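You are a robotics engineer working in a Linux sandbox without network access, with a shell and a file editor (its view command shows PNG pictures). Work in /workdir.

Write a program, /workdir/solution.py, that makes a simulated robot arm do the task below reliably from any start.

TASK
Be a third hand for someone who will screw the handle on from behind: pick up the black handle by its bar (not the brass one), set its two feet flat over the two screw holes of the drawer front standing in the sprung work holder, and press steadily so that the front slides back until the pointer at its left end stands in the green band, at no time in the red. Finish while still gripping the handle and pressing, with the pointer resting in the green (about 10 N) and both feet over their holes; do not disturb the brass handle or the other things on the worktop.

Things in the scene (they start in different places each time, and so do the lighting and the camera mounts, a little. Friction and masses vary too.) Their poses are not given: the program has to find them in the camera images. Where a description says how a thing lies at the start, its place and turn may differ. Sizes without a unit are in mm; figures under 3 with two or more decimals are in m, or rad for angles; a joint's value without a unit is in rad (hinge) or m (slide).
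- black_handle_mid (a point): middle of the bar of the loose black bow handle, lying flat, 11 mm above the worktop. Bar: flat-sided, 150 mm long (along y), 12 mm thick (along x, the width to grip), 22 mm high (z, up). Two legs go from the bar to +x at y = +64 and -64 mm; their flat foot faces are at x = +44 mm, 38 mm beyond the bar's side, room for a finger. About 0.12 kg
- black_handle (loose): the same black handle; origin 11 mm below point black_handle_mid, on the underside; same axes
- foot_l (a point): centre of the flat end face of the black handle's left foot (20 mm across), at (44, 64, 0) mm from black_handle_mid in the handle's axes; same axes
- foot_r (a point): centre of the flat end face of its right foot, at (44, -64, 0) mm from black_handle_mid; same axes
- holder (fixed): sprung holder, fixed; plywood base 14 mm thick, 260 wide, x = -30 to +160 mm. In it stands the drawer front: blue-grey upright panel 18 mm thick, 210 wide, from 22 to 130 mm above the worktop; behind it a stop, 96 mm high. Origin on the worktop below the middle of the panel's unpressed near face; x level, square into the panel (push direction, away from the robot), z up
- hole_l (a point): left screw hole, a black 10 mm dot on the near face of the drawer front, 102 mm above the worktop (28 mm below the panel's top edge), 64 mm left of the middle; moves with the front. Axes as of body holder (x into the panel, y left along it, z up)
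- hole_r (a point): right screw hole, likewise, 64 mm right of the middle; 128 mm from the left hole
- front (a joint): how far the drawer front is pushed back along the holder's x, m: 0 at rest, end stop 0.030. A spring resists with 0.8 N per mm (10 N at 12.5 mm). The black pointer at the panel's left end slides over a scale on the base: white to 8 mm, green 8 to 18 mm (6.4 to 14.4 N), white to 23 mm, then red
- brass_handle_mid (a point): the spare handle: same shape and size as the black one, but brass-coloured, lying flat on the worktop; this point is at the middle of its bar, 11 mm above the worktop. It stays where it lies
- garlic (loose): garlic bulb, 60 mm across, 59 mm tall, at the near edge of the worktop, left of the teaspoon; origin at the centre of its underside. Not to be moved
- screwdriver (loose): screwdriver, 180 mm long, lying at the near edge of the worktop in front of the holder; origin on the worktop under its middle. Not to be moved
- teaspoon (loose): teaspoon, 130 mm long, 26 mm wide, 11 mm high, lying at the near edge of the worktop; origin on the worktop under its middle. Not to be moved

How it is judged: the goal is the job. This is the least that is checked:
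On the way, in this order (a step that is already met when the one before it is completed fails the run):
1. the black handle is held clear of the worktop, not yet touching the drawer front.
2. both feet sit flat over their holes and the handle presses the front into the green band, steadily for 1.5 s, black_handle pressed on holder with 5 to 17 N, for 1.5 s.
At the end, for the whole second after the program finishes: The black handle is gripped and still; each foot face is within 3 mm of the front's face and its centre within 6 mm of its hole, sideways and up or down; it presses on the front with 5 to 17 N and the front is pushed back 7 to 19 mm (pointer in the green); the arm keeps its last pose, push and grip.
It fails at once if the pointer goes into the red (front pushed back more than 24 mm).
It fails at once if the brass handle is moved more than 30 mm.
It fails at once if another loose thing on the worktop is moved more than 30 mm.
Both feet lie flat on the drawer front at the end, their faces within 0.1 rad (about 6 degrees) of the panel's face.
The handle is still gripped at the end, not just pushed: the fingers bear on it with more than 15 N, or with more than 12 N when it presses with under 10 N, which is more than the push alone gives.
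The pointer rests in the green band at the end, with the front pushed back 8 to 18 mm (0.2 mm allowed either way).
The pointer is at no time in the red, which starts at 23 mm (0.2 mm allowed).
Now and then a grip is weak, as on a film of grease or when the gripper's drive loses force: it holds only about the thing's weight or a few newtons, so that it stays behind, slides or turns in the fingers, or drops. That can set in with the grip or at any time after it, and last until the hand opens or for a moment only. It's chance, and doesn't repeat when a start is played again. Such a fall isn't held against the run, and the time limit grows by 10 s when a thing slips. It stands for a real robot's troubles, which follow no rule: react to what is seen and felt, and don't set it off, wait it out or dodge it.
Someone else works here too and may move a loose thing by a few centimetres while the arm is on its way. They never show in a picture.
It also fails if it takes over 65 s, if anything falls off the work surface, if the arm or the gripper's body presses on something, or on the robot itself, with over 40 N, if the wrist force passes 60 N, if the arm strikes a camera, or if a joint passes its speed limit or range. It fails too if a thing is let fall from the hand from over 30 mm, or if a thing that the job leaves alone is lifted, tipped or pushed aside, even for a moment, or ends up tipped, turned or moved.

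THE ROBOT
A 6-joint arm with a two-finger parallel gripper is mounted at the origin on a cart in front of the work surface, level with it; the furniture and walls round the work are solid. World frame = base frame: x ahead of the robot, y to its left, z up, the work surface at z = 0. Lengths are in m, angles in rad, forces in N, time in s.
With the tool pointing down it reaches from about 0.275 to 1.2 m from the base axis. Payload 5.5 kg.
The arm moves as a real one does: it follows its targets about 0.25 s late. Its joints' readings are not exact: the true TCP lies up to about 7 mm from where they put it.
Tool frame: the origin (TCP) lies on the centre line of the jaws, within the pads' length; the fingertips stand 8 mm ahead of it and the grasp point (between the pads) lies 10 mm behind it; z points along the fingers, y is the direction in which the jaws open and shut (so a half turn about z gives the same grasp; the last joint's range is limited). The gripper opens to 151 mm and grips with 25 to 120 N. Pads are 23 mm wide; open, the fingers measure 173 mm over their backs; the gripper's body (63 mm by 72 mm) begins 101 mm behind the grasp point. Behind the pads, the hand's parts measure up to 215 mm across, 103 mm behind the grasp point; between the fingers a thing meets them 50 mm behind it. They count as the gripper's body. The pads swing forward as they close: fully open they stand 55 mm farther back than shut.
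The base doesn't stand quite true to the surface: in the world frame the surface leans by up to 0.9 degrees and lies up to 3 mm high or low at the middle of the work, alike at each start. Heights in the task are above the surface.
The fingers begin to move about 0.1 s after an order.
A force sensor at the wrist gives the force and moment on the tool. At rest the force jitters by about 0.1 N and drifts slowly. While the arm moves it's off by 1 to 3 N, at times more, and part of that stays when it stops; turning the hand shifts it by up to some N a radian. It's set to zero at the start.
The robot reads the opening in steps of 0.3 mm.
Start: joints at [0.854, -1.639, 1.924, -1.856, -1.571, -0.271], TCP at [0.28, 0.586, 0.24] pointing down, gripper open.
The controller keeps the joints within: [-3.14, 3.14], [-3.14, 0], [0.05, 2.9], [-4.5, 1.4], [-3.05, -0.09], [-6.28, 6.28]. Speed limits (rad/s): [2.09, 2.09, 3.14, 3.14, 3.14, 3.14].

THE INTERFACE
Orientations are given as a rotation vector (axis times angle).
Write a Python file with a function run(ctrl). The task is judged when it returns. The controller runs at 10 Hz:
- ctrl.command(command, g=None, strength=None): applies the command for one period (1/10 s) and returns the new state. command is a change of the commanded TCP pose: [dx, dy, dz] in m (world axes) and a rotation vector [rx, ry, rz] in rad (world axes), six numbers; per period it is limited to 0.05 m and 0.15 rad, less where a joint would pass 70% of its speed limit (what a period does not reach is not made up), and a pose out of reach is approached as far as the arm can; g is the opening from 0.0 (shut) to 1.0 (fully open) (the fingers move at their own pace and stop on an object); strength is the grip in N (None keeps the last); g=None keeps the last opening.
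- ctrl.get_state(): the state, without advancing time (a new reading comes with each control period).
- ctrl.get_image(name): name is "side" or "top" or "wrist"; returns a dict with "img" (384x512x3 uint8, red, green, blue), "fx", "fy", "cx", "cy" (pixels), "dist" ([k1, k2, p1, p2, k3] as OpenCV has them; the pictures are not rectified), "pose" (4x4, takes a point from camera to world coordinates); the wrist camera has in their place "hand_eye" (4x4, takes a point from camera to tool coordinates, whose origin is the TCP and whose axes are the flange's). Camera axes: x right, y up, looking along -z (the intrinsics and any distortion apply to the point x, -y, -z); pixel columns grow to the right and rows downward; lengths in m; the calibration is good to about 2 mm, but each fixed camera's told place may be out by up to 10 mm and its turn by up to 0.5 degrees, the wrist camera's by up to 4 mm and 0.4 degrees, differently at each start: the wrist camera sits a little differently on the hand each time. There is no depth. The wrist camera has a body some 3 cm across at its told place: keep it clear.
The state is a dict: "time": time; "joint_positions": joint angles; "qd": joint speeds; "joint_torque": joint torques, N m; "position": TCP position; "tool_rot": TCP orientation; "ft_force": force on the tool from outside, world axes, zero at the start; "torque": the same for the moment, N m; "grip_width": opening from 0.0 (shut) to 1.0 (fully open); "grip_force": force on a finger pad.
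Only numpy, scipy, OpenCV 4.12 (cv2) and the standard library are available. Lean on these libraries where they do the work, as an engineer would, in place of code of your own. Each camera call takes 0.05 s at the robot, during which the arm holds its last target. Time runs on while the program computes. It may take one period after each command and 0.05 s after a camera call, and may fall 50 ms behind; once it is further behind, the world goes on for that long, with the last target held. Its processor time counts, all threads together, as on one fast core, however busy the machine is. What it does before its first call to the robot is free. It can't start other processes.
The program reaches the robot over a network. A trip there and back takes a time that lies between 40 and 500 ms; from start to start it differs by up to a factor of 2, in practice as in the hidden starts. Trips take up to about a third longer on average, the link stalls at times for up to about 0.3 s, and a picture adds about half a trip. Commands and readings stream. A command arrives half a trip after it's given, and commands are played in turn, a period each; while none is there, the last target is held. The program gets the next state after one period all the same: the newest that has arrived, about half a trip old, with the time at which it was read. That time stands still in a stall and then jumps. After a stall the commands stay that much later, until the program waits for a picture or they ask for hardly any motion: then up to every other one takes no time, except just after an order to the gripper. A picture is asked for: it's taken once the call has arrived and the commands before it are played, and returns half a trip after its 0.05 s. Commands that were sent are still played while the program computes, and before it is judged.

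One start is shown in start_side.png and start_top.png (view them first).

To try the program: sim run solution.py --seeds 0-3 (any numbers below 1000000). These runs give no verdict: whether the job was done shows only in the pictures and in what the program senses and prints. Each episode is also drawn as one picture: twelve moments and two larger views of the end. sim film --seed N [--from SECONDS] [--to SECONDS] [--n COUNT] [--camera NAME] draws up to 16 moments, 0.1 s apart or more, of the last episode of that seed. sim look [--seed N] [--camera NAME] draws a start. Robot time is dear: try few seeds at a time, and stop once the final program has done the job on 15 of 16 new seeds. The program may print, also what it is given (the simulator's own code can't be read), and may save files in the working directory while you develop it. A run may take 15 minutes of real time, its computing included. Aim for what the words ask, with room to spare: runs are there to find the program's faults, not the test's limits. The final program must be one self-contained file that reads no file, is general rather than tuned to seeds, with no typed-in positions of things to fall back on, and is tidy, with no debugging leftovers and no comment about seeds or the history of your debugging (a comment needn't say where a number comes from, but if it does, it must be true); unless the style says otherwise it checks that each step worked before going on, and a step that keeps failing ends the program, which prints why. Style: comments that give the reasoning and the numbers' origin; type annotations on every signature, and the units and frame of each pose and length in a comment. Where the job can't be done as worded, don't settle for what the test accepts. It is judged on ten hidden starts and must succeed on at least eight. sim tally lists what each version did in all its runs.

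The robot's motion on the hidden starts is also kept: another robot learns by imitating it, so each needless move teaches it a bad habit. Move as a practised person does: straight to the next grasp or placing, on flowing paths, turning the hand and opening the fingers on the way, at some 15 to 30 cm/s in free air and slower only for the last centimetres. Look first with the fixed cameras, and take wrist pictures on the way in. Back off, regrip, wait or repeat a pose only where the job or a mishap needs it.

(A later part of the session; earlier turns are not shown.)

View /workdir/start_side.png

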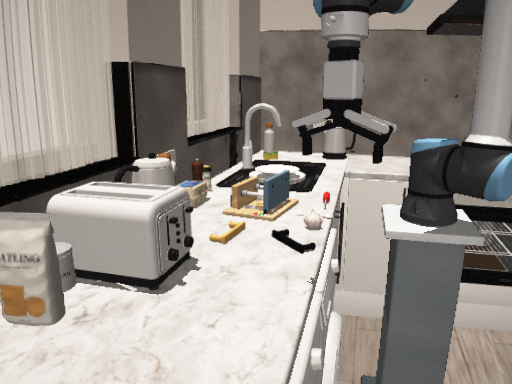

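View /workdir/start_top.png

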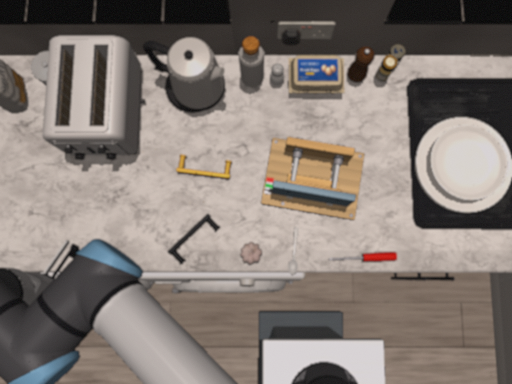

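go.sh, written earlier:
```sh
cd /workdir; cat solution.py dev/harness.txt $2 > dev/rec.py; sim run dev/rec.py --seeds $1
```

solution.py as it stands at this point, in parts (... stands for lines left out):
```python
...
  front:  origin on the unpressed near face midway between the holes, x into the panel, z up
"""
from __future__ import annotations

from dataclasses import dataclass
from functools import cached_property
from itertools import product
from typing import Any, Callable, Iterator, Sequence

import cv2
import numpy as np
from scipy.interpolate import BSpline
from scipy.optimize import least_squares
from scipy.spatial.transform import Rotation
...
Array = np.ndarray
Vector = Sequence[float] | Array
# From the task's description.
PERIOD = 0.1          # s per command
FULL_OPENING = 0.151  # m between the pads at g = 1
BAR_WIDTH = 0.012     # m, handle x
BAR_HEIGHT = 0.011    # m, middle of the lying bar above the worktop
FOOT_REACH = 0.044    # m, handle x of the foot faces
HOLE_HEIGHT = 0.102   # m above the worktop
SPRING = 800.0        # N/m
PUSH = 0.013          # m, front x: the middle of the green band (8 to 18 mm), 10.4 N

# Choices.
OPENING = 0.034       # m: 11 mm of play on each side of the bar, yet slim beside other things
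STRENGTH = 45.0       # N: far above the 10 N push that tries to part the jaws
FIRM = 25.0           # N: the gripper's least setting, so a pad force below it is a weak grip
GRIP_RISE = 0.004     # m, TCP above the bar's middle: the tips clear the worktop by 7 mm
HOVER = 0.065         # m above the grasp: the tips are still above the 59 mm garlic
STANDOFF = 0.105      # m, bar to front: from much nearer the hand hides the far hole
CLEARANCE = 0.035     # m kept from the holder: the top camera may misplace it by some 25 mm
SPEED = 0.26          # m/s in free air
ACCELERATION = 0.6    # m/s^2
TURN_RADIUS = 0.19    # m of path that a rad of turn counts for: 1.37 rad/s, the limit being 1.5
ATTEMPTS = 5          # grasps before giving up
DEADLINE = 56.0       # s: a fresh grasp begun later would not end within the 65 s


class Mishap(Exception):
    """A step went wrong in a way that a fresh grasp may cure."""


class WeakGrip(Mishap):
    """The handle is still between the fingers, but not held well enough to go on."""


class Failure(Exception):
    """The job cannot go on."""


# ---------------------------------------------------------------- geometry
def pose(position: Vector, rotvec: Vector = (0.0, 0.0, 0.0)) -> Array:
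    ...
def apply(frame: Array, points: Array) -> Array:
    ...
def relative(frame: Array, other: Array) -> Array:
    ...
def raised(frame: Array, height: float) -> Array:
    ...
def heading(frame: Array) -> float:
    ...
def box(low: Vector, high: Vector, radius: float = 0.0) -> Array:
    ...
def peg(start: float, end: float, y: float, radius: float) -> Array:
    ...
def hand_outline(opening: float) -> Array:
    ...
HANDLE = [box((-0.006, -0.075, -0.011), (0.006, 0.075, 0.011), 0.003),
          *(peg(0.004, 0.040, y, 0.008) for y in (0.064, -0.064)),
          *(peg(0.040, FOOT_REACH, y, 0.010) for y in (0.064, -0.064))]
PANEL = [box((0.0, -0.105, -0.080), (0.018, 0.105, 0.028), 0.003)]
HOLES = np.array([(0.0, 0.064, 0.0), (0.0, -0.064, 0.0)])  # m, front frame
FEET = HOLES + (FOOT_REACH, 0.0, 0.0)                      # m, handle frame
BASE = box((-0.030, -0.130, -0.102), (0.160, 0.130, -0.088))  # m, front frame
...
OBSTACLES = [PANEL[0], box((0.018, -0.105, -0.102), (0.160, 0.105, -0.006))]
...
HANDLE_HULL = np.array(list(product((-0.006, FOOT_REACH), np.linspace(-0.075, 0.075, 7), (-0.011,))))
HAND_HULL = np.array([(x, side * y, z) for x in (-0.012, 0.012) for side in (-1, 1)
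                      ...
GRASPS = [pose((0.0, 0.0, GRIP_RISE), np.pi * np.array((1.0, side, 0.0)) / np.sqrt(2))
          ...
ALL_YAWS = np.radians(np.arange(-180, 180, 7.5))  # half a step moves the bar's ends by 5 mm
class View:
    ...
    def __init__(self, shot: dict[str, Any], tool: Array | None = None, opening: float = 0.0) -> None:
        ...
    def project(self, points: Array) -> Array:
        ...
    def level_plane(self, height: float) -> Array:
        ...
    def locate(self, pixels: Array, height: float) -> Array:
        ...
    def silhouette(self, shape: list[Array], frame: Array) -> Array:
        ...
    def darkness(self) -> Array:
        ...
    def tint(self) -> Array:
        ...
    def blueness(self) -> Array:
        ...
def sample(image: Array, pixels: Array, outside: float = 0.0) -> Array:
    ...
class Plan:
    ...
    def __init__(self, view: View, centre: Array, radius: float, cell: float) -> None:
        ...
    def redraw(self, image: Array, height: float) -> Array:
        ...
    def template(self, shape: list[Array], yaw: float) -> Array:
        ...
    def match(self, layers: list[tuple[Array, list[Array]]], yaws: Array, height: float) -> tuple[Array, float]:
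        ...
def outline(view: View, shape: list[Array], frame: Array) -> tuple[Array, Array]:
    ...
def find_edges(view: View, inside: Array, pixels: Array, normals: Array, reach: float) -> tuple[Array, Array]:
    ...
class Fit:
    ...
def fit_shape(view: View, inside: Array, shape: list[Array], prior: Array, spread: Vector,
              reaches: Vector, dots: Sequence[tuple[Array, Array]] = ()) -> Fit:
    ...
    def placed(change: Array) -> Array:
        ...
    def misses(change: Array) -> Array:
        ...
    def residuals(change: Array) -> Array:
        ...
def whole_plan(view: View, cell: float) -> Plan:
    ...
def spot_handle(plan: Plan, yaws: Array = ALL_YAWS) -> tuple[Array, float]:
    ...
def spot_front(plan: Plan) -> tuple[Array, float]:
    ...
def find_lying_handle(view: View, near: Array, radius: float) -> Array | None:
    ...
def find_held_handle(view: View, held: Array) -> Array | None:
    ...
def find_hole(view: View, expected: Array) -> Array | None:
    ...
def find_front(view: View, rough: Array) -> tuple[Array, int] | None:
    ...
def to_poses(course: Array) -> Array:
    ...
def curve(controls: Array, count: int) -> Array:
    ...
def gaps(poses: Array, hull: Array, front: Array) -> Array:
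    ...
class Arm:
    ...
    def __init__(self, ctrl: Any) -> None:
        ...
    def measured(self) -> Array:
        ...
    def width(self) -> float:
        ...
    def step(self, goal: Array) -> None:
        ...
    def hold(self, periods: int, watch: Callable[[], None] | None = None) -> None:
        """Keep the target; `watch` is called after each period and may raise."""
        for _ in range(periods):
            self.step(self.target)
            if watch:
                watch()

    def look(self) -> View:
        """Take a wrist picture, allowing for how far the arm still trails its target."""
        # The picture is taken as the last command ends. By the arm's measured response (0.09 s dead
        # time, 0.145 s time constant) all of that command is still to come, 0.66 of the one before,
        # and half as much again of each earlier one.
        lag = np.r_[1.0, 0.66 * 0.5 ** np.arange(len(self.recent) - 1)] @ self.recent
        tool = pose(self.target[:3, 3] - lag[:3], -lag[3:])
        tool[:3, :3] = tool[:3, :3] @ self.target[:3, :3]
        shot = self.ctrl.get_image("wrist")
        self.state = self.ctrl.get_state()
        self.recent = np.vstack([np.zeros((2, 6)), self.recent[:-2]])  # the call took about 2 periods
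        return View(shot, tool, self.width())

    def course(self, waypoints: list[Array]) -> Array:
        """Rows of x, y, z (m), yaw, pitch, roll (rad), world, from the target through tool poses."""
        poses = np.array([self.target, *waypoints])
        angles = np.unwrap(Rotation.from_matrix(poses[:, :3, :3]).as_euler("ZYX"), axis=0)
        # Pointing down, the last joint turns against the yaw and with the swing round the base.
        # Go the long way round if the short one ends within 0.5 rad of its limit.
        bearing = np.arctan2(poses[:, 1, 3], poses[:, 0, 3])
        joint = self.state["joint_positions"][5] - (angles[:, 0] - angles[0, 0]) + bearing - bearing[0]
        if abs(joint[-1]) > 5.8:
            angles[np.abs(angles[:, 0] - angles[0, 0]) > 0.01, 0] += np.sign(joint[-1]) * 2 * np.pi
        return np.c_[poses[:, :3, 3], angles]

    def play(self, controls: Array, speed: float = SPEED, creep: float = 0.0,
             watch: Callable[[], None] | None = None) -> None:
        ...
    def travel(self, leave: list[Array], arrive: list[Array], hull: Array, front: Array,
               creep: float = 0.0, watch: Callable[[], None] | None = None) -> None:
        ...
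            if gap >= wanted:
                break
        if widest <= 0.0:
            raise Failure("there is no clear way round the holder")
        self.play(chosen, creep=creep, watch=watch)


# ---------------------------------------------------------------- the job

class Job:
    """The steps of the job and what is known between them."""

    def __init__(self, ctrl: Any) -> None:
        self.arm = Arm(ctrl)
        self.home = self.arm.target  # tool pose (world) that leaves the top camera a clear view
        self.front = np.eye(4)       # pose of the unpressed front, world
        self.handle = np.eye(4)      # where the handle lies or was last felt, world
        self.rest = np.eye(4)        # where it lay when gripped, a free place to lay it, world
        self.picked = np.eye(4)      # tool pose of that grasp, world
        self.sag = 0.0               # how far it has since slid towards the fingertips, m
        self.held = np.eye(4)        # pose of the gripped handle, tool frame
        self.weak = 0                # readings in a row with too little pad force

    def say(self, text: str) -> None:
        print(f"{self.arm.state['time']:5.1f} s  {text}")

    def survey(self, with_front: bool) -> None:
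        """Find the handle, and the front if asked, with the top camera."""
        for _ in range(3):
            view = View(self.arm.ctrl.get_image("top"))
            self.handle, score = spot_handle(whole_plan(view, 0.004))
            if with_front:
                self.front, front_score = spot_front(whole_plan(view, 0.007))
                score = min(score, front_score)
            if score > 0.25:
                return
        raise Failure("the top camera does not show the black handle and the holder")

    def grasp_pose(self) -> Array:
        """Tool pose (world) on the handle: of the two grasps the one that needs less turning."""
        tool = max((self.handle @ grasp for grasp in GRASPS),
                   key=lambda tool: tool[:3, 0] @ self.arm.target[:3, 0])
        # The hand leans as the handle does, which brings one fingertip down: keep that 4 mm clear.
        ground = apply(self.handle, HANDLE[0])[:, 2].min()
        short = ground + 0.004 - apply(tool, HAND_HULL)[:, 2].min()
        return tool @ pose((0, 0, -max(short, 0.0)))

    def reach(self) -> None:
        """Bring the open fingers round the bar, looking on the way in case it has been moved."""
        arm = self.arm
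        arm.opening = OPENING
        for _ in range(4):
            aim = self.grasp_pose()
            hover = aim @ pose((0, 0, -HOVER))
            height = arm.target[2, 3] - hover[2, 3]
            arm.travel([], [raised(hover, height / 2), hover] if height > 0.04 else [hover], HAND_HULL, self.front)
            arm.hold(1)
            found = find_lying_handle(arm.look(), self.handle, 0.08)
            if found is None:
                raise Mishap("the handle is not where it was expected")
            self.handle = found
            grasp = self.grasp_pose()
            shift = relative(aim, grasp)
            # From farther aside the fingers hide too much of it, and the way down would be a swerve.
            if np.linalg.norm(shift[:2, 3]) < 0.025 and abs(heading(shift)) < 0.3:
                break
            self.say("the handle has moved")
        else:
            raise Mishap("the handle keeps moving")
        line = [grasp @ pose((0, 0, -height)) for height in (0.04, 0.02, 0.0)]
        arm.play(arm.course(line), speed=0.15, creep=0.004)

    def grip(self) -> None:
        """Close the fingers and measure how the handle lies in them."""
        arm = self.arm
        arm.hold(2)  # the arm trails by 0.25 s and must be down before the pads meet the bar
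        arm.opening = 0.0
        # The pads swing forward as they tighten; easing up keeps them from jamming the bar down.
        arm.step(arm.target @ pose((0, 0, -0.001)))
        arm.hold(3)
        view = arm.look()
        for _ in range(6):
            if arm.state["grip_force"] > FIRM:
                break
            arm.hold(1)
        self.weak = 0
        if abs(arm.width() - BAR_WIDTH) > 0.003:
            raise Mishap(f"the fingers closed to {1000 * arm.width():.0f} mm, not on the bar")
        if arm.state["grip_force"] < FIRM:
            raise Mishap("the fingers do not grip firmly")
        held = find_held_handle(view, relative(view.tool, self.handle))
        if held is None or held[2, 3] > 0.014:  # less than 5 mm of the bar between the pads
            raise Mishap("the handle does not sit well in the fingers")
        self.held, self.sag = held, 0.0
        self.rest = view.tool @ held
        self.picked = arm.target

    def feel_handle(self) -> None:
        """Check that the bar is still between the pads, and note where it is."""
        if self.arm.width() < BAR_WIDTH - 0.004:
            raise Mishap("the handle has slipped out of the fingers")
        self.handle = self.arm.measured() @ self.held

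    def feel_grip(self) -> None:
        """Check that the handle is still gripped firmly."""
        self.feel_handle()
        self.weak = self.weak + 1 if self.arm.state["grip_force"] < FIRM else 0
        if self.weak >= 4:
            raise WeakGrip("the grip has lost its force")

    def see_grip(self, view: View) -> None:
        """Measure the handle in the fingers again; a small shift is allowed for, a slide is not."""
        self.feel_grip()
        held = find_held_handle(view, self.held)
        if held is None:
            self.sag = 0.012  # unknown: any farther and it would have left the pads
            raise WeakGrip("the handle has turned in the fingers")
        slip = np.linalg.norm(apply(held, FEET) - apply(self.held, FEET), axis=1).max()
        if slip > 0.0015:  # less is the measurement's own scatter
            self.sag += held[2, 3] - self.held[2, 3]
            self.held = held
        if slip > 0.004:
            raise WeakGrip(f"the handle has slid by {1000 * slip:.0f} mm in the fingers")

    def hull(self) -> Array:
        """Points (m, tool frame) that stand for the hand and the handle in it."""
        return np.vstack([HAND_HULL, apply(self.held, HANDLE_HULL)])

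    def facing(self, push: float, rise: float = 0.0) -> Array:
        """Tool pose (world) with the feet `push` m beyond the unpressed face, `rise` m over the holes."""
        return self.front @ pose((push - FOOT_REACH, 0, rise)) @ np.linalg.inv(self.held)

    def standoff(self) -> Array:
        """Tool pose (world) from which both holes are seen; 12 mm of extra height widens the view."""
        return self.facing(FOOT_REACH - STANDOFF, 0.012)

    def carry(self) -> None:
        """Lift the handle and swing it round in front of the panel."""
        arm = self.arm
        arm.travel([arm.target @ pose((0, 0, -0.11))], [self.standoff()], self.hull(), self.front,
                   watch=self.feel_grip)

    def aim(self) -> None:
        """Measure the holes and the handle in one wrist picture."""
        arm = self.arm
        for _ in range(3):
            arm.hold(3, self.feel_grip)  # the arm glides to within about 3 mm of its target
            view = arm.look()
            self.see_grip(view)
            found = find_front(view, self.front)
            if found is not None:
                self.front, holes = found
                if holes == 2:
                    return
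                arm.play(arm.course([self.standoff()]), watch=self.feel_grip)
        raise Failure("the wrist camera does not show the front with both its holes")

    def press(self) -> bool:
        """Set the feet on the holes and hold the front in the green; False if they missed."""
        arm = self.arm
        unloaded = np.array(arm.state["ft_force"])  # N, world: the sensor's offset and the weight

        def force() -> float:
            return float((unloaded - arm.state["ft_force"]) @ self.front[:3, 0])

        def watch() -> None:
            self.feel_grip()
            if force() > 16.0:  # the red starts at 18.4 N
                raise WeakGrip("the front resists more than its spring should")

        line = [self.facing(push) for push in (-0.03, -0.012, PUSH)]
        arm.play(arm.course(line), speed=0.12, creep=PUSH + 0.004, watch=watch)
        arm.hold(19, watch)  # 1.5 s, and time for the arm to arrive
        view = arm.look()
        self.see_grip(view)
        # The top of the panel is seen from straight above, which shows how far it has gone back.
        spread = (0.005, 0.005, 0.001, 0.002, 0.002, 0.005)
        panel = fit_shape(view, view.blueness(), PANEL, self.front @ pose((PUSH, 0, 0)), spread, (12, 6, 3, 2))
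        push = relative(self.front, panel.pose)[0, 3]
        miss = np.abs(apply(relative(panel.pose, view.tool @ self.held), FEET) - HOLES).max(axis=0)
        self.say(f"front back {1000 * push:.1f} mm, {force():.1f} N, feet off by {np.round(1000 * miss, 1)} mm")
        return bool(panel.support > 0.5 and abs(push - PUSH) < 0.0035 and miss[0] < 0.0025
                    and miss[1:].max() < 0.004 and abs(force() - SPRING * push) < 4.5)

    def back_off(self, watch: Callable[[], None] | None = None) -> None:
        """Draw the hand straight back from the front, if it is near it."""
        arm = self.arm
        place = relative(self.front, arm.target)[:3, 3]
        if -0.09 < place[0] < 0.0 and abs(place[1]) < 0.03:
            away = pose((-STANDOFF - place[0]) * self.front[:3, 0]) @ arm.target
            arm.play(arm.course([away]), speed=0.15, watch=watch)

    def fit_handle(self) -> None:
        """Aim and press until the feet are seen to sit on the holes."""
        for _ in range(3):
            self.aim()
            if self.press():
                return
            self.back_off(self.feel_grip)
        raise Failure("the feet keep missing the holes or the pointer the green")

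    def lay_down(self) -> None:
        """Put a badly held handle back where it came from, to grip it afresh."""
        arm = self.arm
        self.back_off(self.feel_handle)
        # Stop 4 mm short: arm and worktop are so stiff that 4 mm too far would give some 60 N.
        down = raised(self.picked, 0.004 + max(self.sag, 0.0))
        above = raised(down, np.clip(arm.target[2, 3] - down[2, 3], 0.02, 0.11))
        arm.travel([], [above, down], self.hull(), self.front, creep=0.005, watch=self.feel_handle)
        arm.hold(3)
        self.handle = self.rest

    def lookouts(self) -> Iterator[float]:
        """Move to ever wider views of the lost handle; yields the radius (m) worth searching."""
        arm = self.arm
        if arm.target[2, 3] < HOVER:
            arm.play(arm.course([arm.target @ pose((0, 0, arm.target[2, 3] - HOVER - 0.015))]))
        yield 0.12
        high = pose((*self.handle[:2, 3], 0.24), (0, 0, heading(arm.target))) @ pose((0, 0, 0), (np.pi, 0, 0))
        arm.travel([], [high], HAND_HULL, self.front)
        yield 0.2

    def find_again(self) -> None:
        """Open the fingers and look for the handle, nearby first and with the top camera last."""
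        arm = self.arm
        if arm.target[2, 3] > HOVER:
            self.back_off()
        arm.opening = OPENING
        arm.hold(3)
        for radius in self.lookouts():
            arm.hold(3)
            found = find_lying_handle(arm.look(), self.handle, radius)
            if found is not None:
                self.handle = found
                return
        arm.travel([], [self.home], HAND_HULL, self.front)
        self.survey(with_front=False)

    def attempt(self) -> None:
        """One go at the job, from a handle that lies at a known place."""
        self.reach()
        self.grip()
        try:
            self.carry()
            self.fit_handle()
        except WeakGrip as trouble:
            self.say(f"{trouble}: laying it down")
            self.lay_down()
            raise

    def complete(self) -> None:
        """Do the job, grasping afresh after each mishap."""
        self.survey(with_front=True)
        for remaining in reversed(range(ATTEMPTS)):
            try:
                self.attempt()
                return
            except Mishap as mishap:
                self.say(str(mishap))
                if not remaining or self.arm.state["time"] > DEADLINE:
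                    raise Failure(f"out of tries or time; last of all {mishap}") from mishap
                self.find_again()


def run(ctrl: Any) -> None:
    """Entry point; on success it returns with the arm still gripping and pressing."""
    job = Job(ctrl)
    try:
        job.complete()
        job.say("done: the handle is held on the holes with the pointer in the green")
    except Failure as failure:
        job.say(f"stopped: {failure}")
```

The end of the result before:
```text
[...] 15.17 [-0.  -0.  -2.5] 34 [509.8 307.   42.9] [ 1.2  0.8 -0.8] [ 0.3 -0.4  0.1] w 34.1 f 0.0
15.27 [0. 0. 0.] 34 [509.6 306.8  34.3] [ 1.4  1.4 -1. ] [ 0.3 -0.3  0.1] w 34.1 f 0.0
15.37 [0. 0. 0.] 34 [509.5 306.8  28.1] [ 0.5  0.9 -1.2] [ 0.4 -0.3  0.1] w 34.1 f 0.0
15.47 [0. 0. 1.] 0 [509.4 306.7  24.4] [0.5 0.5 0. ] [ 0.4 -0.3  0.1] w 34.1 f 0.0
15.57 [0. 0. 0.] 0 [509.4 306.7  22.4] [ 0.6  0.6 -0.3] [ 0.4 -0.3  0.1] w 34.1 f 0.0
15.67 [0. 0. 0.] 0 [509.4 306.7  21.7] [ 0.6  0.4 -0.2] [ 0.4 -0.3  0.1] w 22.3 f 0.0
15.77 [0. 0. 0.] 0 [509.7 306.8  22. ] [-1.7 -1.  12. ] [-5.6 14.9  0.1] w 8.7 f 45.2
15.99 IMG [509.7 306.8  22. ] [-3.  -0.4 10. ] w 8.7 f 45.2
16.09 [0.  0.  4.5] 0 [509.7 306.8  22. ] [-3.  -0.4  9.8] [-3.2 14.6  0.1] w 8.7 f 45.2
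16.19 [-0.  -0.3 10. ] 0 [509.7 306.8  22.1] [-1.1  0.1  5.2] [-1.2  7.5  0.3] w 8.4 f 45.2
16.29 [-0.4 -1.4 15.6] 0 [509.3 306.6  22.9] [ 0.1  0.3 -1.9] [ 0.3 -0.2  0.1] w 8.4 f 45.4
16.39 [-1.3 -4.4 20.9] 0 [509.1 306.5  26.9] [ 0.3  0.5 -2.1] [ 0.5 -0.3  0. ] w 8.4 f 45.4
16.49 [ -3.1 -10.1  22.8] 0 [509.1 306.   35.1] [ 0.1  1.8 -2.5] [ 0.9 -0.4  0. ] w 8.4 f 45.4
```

```bash
cd /workdir/dev; cat > t5.py <<'E'
import pickle,glob,numpy as np
np.set_printoptions(precision=2,suppress=True,linewidth=200)
for f in sorted(glob.glob('logs/*.pkl')):
    L=pickle.load(open(f,'rb')); tg=L[0][3]['position'].copy(); rec=np.zeros((10,3)); out=[]; ts=[]
    for e in L:
        if e[0]=='cmd': tg=tg+e[1][:3]; rec=np.vstack([e[1][:3],rec[:-1]]); ts.append(e[3]['time'])
        if e[0]=='img' and e[1]=='wrist':
            lag=np.r_[1,.66*.5**np.arange(9)]@rec; rem=tg-e[4]['position']; n=np.linalg.norm(lag)
            if n>.003: out.append('%.1f r%.2f d%.2f'%(n*1e3,np.linalg.norm(rem)/n,e[4]['time']-e[3]['time']))
            rec=np.vstack([np.zeros((2,3)),rec[:-2]])
    print(f[5:11],L[0][4]['time'],'stalls',int((np.diff(ts)<.02).sum()),out[:5])
E
python3 t5.py
```

```text
168080 0.1833 stalls 0 ['11.9 r0.47 d0.24', '7.0 r0.50 d0.25', '3.2 r0.47 d0.24']
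275975 0.175 stalls 0 ['11.8 r0.50 d0.23']
343836 0.15 stalls 0 ['12.3 r0.53 d0.20', '3.2 r0.57 d0.20', '3.2 r0.57 d0.20']
367386 0.15 stalls 0 ['12.2 r0.57 d0.19', '3.3 r0.53 d0.20']
403778 0.1417 stalls 0 ['11.6 r0.57 d0.18']
417511 0.2 stalls 0 ['12.1 r0.45 d0.27', '3.1 r0.47 d0.27', '3.1 r0.50 d0.26', '3.2 r0.44 d0.27', '3.1 r0.47 d0.27']
444936 0.1667 stalls 0 ['11.9 r0.50 d0.23', '3.1 r0.49 d0.22']
643720 0.2 stalls 0 ['12.1 r0.45 d0.27', '3.4 r0.42 d0.28']
708317 0.1667 stalls 0 ['11.7 r0.50 d0.23', '3.3 r0.49 d0.22', '3.3 r0.49 d0.23']
724949 0.175 stalls 0 ['11.8 r0.50 d0.23', '3.2 r0.44 d0.24']
907801 0.15 stalls 0 ['12.3 r0.53 d0.20']
988225 0.175 stalls 0 ['11.7 r0.50 d0.23']
```

```bash
cd /workdir; python3 - <<'E'
s=open('solution.py').read()
def rep(a,b,n=1):
    global s
    assert s.count(a)>=1,a
    s=s.replace(a,b)
rep('''class WeakGrip(Mishap):
    """The handle is still between the fingers, but not held well enough to go on."""
''','''class BadHold(Mishap):
    """The handle is still between the fingers, but not held well enough to go on."""


class SlackGrip(BadHold):
    """The fingers no longer squeeze."""


class Misfit(Exception):
    """The press went wrong in a way that aiming again may cure."""
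''')
a=s.index('    def look(self)'); b=s.index('    def course(')
s=s[:a]+'''    def look(self) -> View:
        """Take a wrist picture, allowing for how far the arm still trails its target."""
        # The picture is taken as the last command ends. By the arm's measured response (0.09 s dead
        # time, 0.145 s time constant) all of that command is still to come, 0.66 of the one before,
        # and each earlier one half as much as the next.
        lag = np.r_[1.0, 0.66 * 0.5 ** np.arange(len(self.recent) - 1)] @ self.recent
        shot = self.ctrl.get_image("wrist")
        self.state = self.ctrl.get_state()
        # About half the lag is left when the picture arrives. If not, the link stalled and the
        # picture's place is unknown: let the arm arrive and take another.
        if np.linalg.norm(self.target[:3, 3] - self.state["position"] - lag[:3] / 2) > 0.002:
            self.hold(3)
            shot = self.ctrl.get_image("wrist")
            self.state = self.ctrl.get_state()
            tool = self.measured()
        else:
            tool = pose(self.target[:3, 3] - lag[:3], -lag[3:])
            tool[:3, :3] = tool[:3, :3] @ self.target[:3, :3]
        self.recent = np.vstack([np.zeros((2, 6)), self.recent[:-2]])  # a call takes about 2 periods
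        return View(shot, tool, self.width())

'''+s[b:]
a=s.index('# ---------------------------------------------------------------- the job')
s=s[:a]+'''# ---------------------------------------------------------------- the job

class Job:
    """The steps of the job and what is known between them."""

    def __init__(self, ctrl: Any) -> None:
        self.arm = Arm(ctrl)
        self.home = self.arm.target  # tool pose that leaves the top camera a clear view, world
        self.front = np.eye(4)       # pose of the unpressed front, world
        self.handle = np.eye(4)      # where the handle lies or was last felt, world
        self.seen = False            # whether the wrist camera has just shown it lying there
        self.picked = np.eye(4)      # tool pose at which it was gripped, world
        self.gripped = np.eye(4)     # its pose when it was gripped, tool frame
        self.held = np.eye(4)        # its pose when last seen in the fingers, tool frame
        self.slack = 0               # readings in a row with too little pad force

    def say(self, text: str) -> None:
        """Print a line with the robot's time."""
        print(f"{self.arm.state['time']:5.1f} s  {text}")

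    def survey(self, with_front: bool) -> None:
        """Find the handle, and the front if asked, with the top camera."""
        for _ in range(3):
            view = View(self.arm.ctrl.get_image("top"))
            self.handle, score = spot_handle(whole_plan(view, 0.004))
            if with_front:
                self.front, front_score = spot_front(whole_plan(view, 0.007))
                score = min(score, front_score)
            if score > 0.3:  # in plain view both score 0.5 to 0.8
                return
        raise Failure("the top camera does not show the black handle and the holder")

    def sight_handle(self, radius: float) -> None:
        """Look with the wrist camera within `radius` (m) of where the handle is thought to lie."""
        found = find_lying_handle(self.arm.look(), self.handle, radius)
        self.seen = found is not None
        if found is not None:
            self.handle = found

    def grasp_pose(self) -> Array:
        """Tool pose (world) on the handle: of the two grasps the one that needs less turning."""
        tool = max((self.handle @ grasp for grasp in GRASPS),
                   key=lambda tool: tool[:3, 0] @ self.arm.target[:3, 0])
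        # The hand leans as the handle does, which brings one fingertip down: keep that 4 mm clear.
        ground = apply(self.handle, HANDLE[0])[:, 2].min()
        short = ground + 0.004 - apply(tool, HAND_HULL)[:, 2].min()
        return tool @ pose((0, 0, -max(short, 0.0)))

    def lined_up(self) -> bool:
        """Whether the hand can go down onto the bar from here in one smooth move."""
        offset = relative(self.grasp_pose(), self.arm.target)
        height = -offset[2, 3]
        aside, turn = np.linalg.norm(offset[:2, 3]), np.linalg.norm(cv2.Rodrigues(offset[:3, :3])[0])
        if height < 0.04:  # the fingers are beside the bar already, with 11 mm of play
            return bool(aside < 0.007 and turn < 0.15)
        return bool(aside < 0.04 and turn < 0.35 and height < 2 * HOVER)

    def lift_clear(self) -> list[Array]:
        """The way out (tool poses, world) if the empty hand is down among the things."""
        target = self.arm.target
        return [target @ pose((0, 0, -HOVER))] if target[2, 3] < HOVER else []

    def reach(self) -> None:
        """Bring the open fingers round the bar, looking on the way in case it has been moved."""
        arm = self.arm
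        arm.opening = OPENING
        for looks in range(4):
            if self.seen and self.lined_up():
                break
            if looks == 3:
                raise Mishap("the handle keeps moving")
            hover = self.grasp_pose() @ pose((0, 0, -HOVER))
            drop = arm.target[2, 3] - hover[2, 3]
            arrive = [raised(hover, drop / 2), hover] if drop > 0.04 else [hover]
            arm.travel(self.lift_clear(), arrive, HAND_HULL, self.front)
            arm.hold(1)
            self.sight_handle(0.08)
            if not self.seen:
                raise Mishap("the handle is not where it was expected")
        self.seen = False
        grasp = self.grasp_pose()
        offset = relative(grasp, arm.target)[:3, 3]
        # The farther aside the hand is, the higher it comes into line, over whatever lies near.
        heights = [min(0.04 + 0.6 * np.linalg.norm(offset[:2]), -offset[2]), 0.02] if -offset[2] > 0.04 else []
        line = [grasp @ pose((0, 0, -height)) for height in (*heights, 0.0)]
        arm.play(arm.course(line), speed=0.15, creep=0.004)

    def grip(self) -> None:
        """Close the fingers and measure how the handle lies in them."""
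        arm = self.arm
        arm.hold(2)  # the arm trails by 0.25 s and must be down before the pads meet the bar
        arm.opening = 0.0
        # The pads swing forward as they tighten; easing up keeps them from jamming the bar down.
        arm.step(arm.target @ pose((0, 0, -0.001)))
        arm.hold(3)
        view = arm.look()
        for _ in range(4):
            if arm.state["grip_force"] > FIRM:
                break
            arm.hold(1)
        if abs(arm.width() - BAR_WIDTH) > 0.003:
            raise Mishap(f"the fingers closed to {1000 * arm.width():.0f} mm, not on the bar")
        if arm.state["grip_force"] < FIRM:
            raise Mishap("the fingers do not grip firmly")
        held = find_held_handle(view, relative(view.tool, self.handle))
        if held is None or held[2, 3] > 0.014:  # less than 5 mm of the bar between the pads
            raise Mishap("the handle does not sit well in the fingers")
        self.picked, self.gripped, self.held, self.slack = arm.target, held, held, 0

    def feel_handle(self) -> None:
        """Check that the bar is still between the pads, and note where it is."""
        if self.arm.width() < BAR_WIDTH - 0.004:
            raise Mishap("the handle has slipped out of the fingers")
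        self.handle = self.arm.measured() @ self.held

    def feel_grip(self) -> None:
        """Check that the handle is still gripped firmly."""
        self.feel_handle()
        self.slack = self.slack + 1 if self.arm.state["grip_force"] < FIRM else 0
        if self.slack >= 4:
            raise SlackGrip("the grip has lost its force")

    def see_grip(self, view: View) -> None:
        """Measure the handle in the fingers again; a small shift is allowed for, a slide is not."""
        self.feel_grip()
        held = find_held_handle(view, self.held)
        if held is None:
            self.held = pose((0, 0, 0.012)) @ self.gripped  # the lowest it can be and still be held
            raise BadHold("the handle has turned in the fingers")
        self.held = held
        slide = np.linalg.norm(apply(held, FEET) - apply(self.gripped, FEET), axis=1).max()
        if slide > 0.003:  # twice the measurement's scatter
            raise BadHold(f"the handle has slid by {1000 * slide:.0f} mm in the fingers")

    def hull(self) -> Array:
        """Points (m, tool frame) that stand for the hand and the handle in it."""
        return np.vstack([HAND_HULL, apply(self.held, HANDLE_HULL)])

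    def facing(self, push: float, rise: float = 0.0) -> Array:
        """Tool pose (world) with the feet `push` m beyond the unpressed face, `rise` m over the holes."""
        return self.front @ pose((push - FOOT_REACH, 0, rise)) @ np.linalg.inv(self.held)

    def standoff(self) -> Array:
        """Tool pose (world) from which both holes are seen; 12 mm of extra height widens the view."""
        return self.facing(FOOT_REACH - STANDOFF, 0.012)

    def carry(self) -> None:
        """Lift the handle and swing it round in front of the panel."""
        arm = self.arm
        arm.travel([arm.target @ pose((0, 0, -0.11))], [self.standoff()], self.hull(), self.front,
                   watch=self.feel_grip)

    def aim(self) -> None:
        """Measure the holes and the handle in one wrist picture."""
        arm = self.arm
        for _ in range(3):
            arm.hold(3, self.feel_grip)  # the arm glides to within about 3 mm of its target
            view = arm.look()
            self.see_grip(view)
            found = find_front(view, self.front)
            if found is not None:
                self.front, holes = found
                if holes == 2:
                    return
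                arm.play(arm.course([self.standoff()]), watch=self.feel_grip)
        raise Failure("the wrist camera does not show the front with both its holes")

    def press(self) -> None:
        """Set the feet on the holes, hold the front in the green, and check both."""
        arm = self.arm
        unloaded = np.array(arm.state["ft_force"])  # N, world: the sensor's offset and the weight

        def force() -> float:
            return float((unloaded - arm.state["ft_force"]) @ self.front[:3, 0])

        def watch() -> None:
            self.feel_grip()
            if force() > 16.0:  # the red starts at 18.4 N
                raise Misfit("the front resists more than its spring should")

        line = [self.facing(push) for push in (-0.03, -0.012, PUSH)]
        arm.play(arm.course(line), speed=0.12, creep=PUSH + 0.004, watch=watch)
        since = arm.state["time"]
        while arm.state["time"] < min(since + 1.9, TIME_LIMIT):  # 1.5 s, and 0.4 s to arrive
            arm.hold(1, watch)
            if self.slack:
                since = arm.state["time"]
        view = arm.look()
        self.see_grip(view)
        if self.slack:
            raise SlackGrip("the grip has lost its force")
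        # The top of the panel is seen from straight above, which shows how far it has gone back.
        spread = (0.005, 0.005, 0.001, 0.002, 0.002, 0.005)
        panel = fit_shape(view, view.blueness(), PANEL, self.front @ pose((PUSH, 0, 0)), spread, (12, 6, 3, 2))
        push = relative(self.front, panel.pose)[0, 3]
        miss = np.abs(apply(relative(panel.pose, view.tool @ self.held), FEET) - HOLES).max(axis=0)
        self.say(f"front back {1000 * push:.1f} mm with {force():.1f} N, feet off by {np.round(1000 * miss, 1)} mm")
        # The task allows 5 mm either way, a gap of 3 mm and a miss of 6 mm; the force may be 3 N out.
        if panel.support < 0.5 or abs(push - PUSH) > 0.0035 or abs(force() - SPRING * push) > 4.5:
            raise Misfit("the front is not well inside the green")
        if miss[0] > 0.0025 or miss[1:].max() > 0.004:
            raise Misfit("the feet are not well on the holes")

    def back_off(self, watch: Callable[[], None] | None = None) -> None:
        """Draw the hand straight back from the front, if it is near it."""
        arm = self.arm
        depth, aside, height = relative(self.front, arm.target)[:3, 3]
        if -0.09 < depth < 0.0 and abs(aside) < 0.03 and abs(height) < 0.03:
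            away = pose((-STANDOFF - depth) * self.front[:3, 0]) @ arm.target
            arm.play(arm.course([away]), speed=0.15, watch=watch)

    def fit_handle(self) -> None:
        """Aim and press until the feet are seen to sit on the holes."""
        for _ in range(3):
            self.aim()  # also finds out whether a slack grip is still slack
            try:
                self.press()
                return
            except (Misfit, SlackGrip) as trouble:
                self.say(f"{trouble}: backing off")
                self.back_off(self.feel_handle)
        raise Failure("pressing went wrong three times")

    def lay_down(self) -> None:
        """Put a badly held handle back where it came from, to grip it afresh."""
        arm = self.arm
        self.back_off(self.feel_handle)
        # Stop 4 mm short, and as much more as it has sagged: arm and worktop are both stiff.
        down = raised(self.picked, 0.004 + max(self.held[2, 3] - self.gripped[2, 3], 0.0))
        above = raised(down, np.clip(arm.target[2, 3] - down[2, 3], 0.0, 0.11))
        arm.travel([], [above, down], self.hull(), self.front, creep=0.005, watch=self.feel_handle)
        arm.hold(3)
        self.handle = self.picked @ self.gripped

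    def find_again(self) -> None:
        """Open the fingers and look for the handle: from here, from higher up, with the top camera."""
        arm = self.arm
        self.back_off()
        arm.opening = OPENING
        arm.hold(4)  # for the fingers to open and the handle to come to rest
        self.sight_handle(0.12)
        if not self.seen:
            high = pose((*self.handle[:2, 3], 0.20), (0, 0, heading(arm.target))) @ pose((0, 0, 0), (np.pi, 0, 0))
            arm.travel(self.lift_clear(), [high], HAND_HULL, self.front)
            arm.hold(2)
            self.sight_handle(0.2)
        if not self.seen:
            arm.travel([], [self.home], HAND_HULL, self.front)
            self.survey(with_front=False)

    def attempt(self) -> None:
        """One go at the job, from a handle that lies at a known place."""
        self.reach()
        self.grip()
        try:
            self.carry()
            self.fit_handle()
        except BadHold as trouble:
            self.say(f"{trouble}: laying it down")
            self.lay_down()
            raise Mishap("the handle needs a fresh grasp") from trouble

    def complete(self) -> None:
        """Do the job, grasping afresh after each mishap."""
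        self.survey(with_front=True)
        for remaining in reversed(range(ATTEMPTS)):
            try:
                self.attempt()
                return
            except Mishap as mishap:
                self.say(str(mishap))
                if not remaining or self.arm.state["time"] > TIME_LIMIT - 10.0:  # a go takes 10 s
                    raise Failure(f"out of tries or time; last of all {mishap}") from mishap
                self.find_again()


def run(ctrl: Any) -> None:
    """Entry point; on success it returns with the arm still gripping and pressing."""
    job = Job(ctrl)
    try:
        job.complete()
        job.say("done: the handle is held on the holes with the pointer in the green")
    except Failure as failure:
        job.say(f"stopped: {failure}")
'''
rep("DEADLINE = 56.0       # s: a fresh grasp begun later would not end within the 65 s\n","")
rep("SPRING = 800.0 ","TIME_LIMIT = 65.0     # s\nSPRING = 800.0 ")
rep("Callable, Iterator, Sequence","Callable, Sequence")
open('solution.py','w').write(s)
E
bash dev/go.sh 9-16 | grep -v 'spot_\|drawn'
```

```text
seed 9: ran (13.85 s, 0.47 s of it while the program computed)
  peaks (forces smoothed over 0.04 s; joint_speed as a share of its limit): {'wrist_N': 17.0, 'joint_speed': 0.31}; upsets: ['black_handle was moved 22 mm at 2.2 s']
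  printed:
    log 176343
        3.0 find_lying_handle [531.0, 357.3, 15.3, 0.1, 0.7, 167.2]
        4.7 find_held_handle [0.1, 1.6, 4.0, -180.0, 0.3, -90.0]
        8.0 find_held_handle [0.2, 1.7, 4.3, -179.8, 0.5, -90.0]
        8.1 find_front [599.2, 25.8, 107.1, -0.4, 0.2, 9.2] 0
        9.1 find_held_handle [0.2, 1.7, 4.4, -179.8, 0.5, -90.0]
        9.1 find_front [602.4, -0.1, 108.8, -0.5, 0.1, 9.2] 2
        12.5 find_held_handle [0.1, 1.9, 3.9, 179.8, 0.6, -90.1]
     12.5 s  front back 12.7 mm with 9.3 N, feet off by [0.2 0.1 0.9] mm
     12.5 s  done: the handle is held on the holes with the pointer in the green
seed 10: ran (11.82 s, 0.49 s of it while the program computed)
  peaks (forces smoothed over 0.04 s; joint_speed as a share of its limit): {'wrist_N': 11.14, 'joint_speed': 0.57}
  printed:
    log 170880
        2.8 find_lying_handle [571.4, 431.9, 12.9, 0.1, 0.5, -137.3]
        4.4 find_held_handle [0.3, -2.9, 4.9, -179.8, 0.3, -90.0]
        7.1 find_held_handle [0.4, -2.9, 5.0, -179.6, 0.5, -90.1]
        7.2 find_front [602.3, 14.5, 106.1, -0.1, -0.2, -12.1] 2
        10.5 find_held_handle [0.4, -2.7, 4.8, -179.8, 0.9, -89.9]
     10.5 s  front back 12.6 mm with 10.3 N, feet off by [0.3 0.4 0.8] mm
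     10.5 s  done: the handle is held on the holes with the pointer in the green
seed 11: ran (12.34 s, 0.48 s of it while the program computed)
  peaks (forces smoothed over 0.04 s; joint_speed as a share of its limit): {'wrist_N': 20.84, 'joint_speed': 0.33}
  printed:
    log 807252
        3.1 find_lying_handle [475.6, 266.3, 13.2, 0.5, 0.7, 87.0]
        4.8 find_held_handle [0.2, 1.6, 4.4, -179.4, 0.2, -90.1]
        7.3 find_held_handle [0.4, 1.5, 4.6, -179.2, 0.5, -90.0]
        7.4 find_front [514.5, 59.3, 106.0, -0.1, 0.3, -16.6] 2
        11.0 find_held_handle [0.3, 1.7, 4.1, -179.6, 0.5, -90.1]
     11.0 s  front back 12.8 mm with 9.5 N, feet off by [0.  0.9 0.6] mm
     11.0 s  done: the handle is held on the holes with the pointer in the green
seed 12: ran (11.82 s, 0.46 s of it while the program computed)
  peaks (forces smoothed over 0.04 s; joint_speed as a share of its limit): {'wrist_N': 15.75, 'joint_speed': 0.32}
  printed:
    log 023489
        2.7 find_lying_handle [536.2, 382.7, 17.4, -0.5, 0.3, -39.5]
        4.2 find_held_handle [0.2, -0.5, 5.4, -180.0, -0.1, 90.0]
        7.1 find_held_handle [0.1, -0.5, 5.6, -179.9, -0.1, 90.1]
        7.2 find_front [487.9, -66.5, 110.4, -0.3, 0.3, -11.3] 2
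        10.5 find_held_handle [0.2, -0.7, 5.3, 179.9, 0.1, 90.2]
     10.5 s  front back 13.0 mm with 9.5 N, feet off by [0.2 0.4 0.6] mm
     10.5 s  done: the handle is held on the holes with the pointer in the green
seed 13: ran (11.61 s, 0.49 s of it while the program computed)
  peaks (forces smoothed over 0.04 s; joint_speed as a share of its limit): {'wrist_N': 17.8, 'joint_speed': 0.35}; upsets: ['black_handle was moved 32 mm at 1.9 s']
  printed:
    log 994806
        3.1 find_lying_handle [551.8, 268.1, 15.9, 0.0, 0.8, 40.0]
        4.8 find_held_handle [-0.2, 2.1, 4.5, 179.9, -0.3, 90.1]
        7.0 find_held_handle [-0.2, 2.2, 4.4, 179.9, -0.3, 90.1]
        7.1 find_front [558.5, -9.0, 109.5, 0.0, -0.1, -8.5] 2
        10.3 find_held_handle [-0.2, 2.0, 4.1, -179.8, -0.3, 90.0]
     10.3 s  front back 12.8 mm with 9.8 N, feet off by [0.1 0.5 0.7] mm
     10.3 s  done: the handle is held on the holes with the pointer in the green
seed 14: ran (12.51 s, 0.56 s of it while the program computed)
  peaks (forces smoothed over 0.04 s; joint_speed as a share of its limit): {'wrist_N': 16.21, 'joint_speed': 0.25}
  printed:
    log 459742
        3.3 find_lying_handle [578.3, 274.4, 15.5, 0.3, 0.3, 92.1]
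        4.9 find_held_handle [-0.0, 0.7, 4.8, -179.7, 0.3, -90.0]
        7.7 find_held_handle [0.1, 0.7, 5.0, -179.6, 0.4, -89.9]
        7.7 find_front [611.3, -80.1, 108.4, -0.2, 0.0, 12.0] 2
        11.2 find_held_handle [0.0, 0.9, 4.8, -179.7, 0.6, -90.0]
     11.2 s  front back 12.9 mm with 9.8 N, feet off by [0.2 0.7 1. ] mm
     11.2 s  done: the handle is held on the holes with the pointer in the green
seed 15: ran (9.81 s, 0.48 s of it while the program computed)
  peaks (forces smoothed over 0.04 s; joint_speed as a share of its limit): {'wrist_N': 18.36, 'joint_speed': 0.32}
  printed:
    log 113284
        2.8 find_lying_handle [525.0, 384.7, 16.9, -0.5, 0.2, -54.2]
        4.3 find_held_handle [0.6, -3.8, 4.4, 179.6, 0.0, 90.1]
        6.9 find_held_handle [0.5, -3.9, 4.7, 179.4, -0.2, 90.1]
        6.9 find_front [586.6, -9.3, 109.1, -0.5, 0.3, -15.8] 1
        7.7 find_held_handle [0.5, -3.9, 4.7, 179.4, -0.3, 90.1]
        7.7 find_front [586.4, -9.1, 109.8, -0.6, 0.2, -15.9] 1
        8.3 find_held_handle [0.5, -3.9, 4.7, 179.5, -0.4, 90.1]
        8.3 find_front [586.4, -8.9, 109.8, -0.6, 0.2, -15.9] 1
      8.4 s  stopped: the wrist camera does not show the front with both its holes
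seed 16: ran (9.37 s, 0.59 s of it while the program computed)
  peaks (forces smoothed over 0.04 s; joint_speed as a share of its limit): {'wrist_N': 13.88, 'joint_speed': 0.49}; upsets: ['black_handle was moved 20 mm at 1.4 s']
  printed:
    log 187943
        2.6 find_lying_handle [515.8, 427.2, 18.3, -0.4, 0.6, -98.7]
        4.1 find_held_handle [0.3, -0.5, 5.6, 179.7, 0.1, 90.0]
        6.9 find_held_handle [0.3, -0.6, 6.0, 179.5, 0.0, 90.0]
        7.0 find_front None
        7.4 find_held_handle [0.3, -0.6, 6.0, 179.5, -0.1, 90.0]
        7.5 find_front None
        8.0 find_held_handle [0.3, -0.6, 6.0, 179.5, -0.1, 90.0]
        8.0 find_front None
      8.0 s  stopped: the wrist camera does not show the front with both its holes
8 run
```

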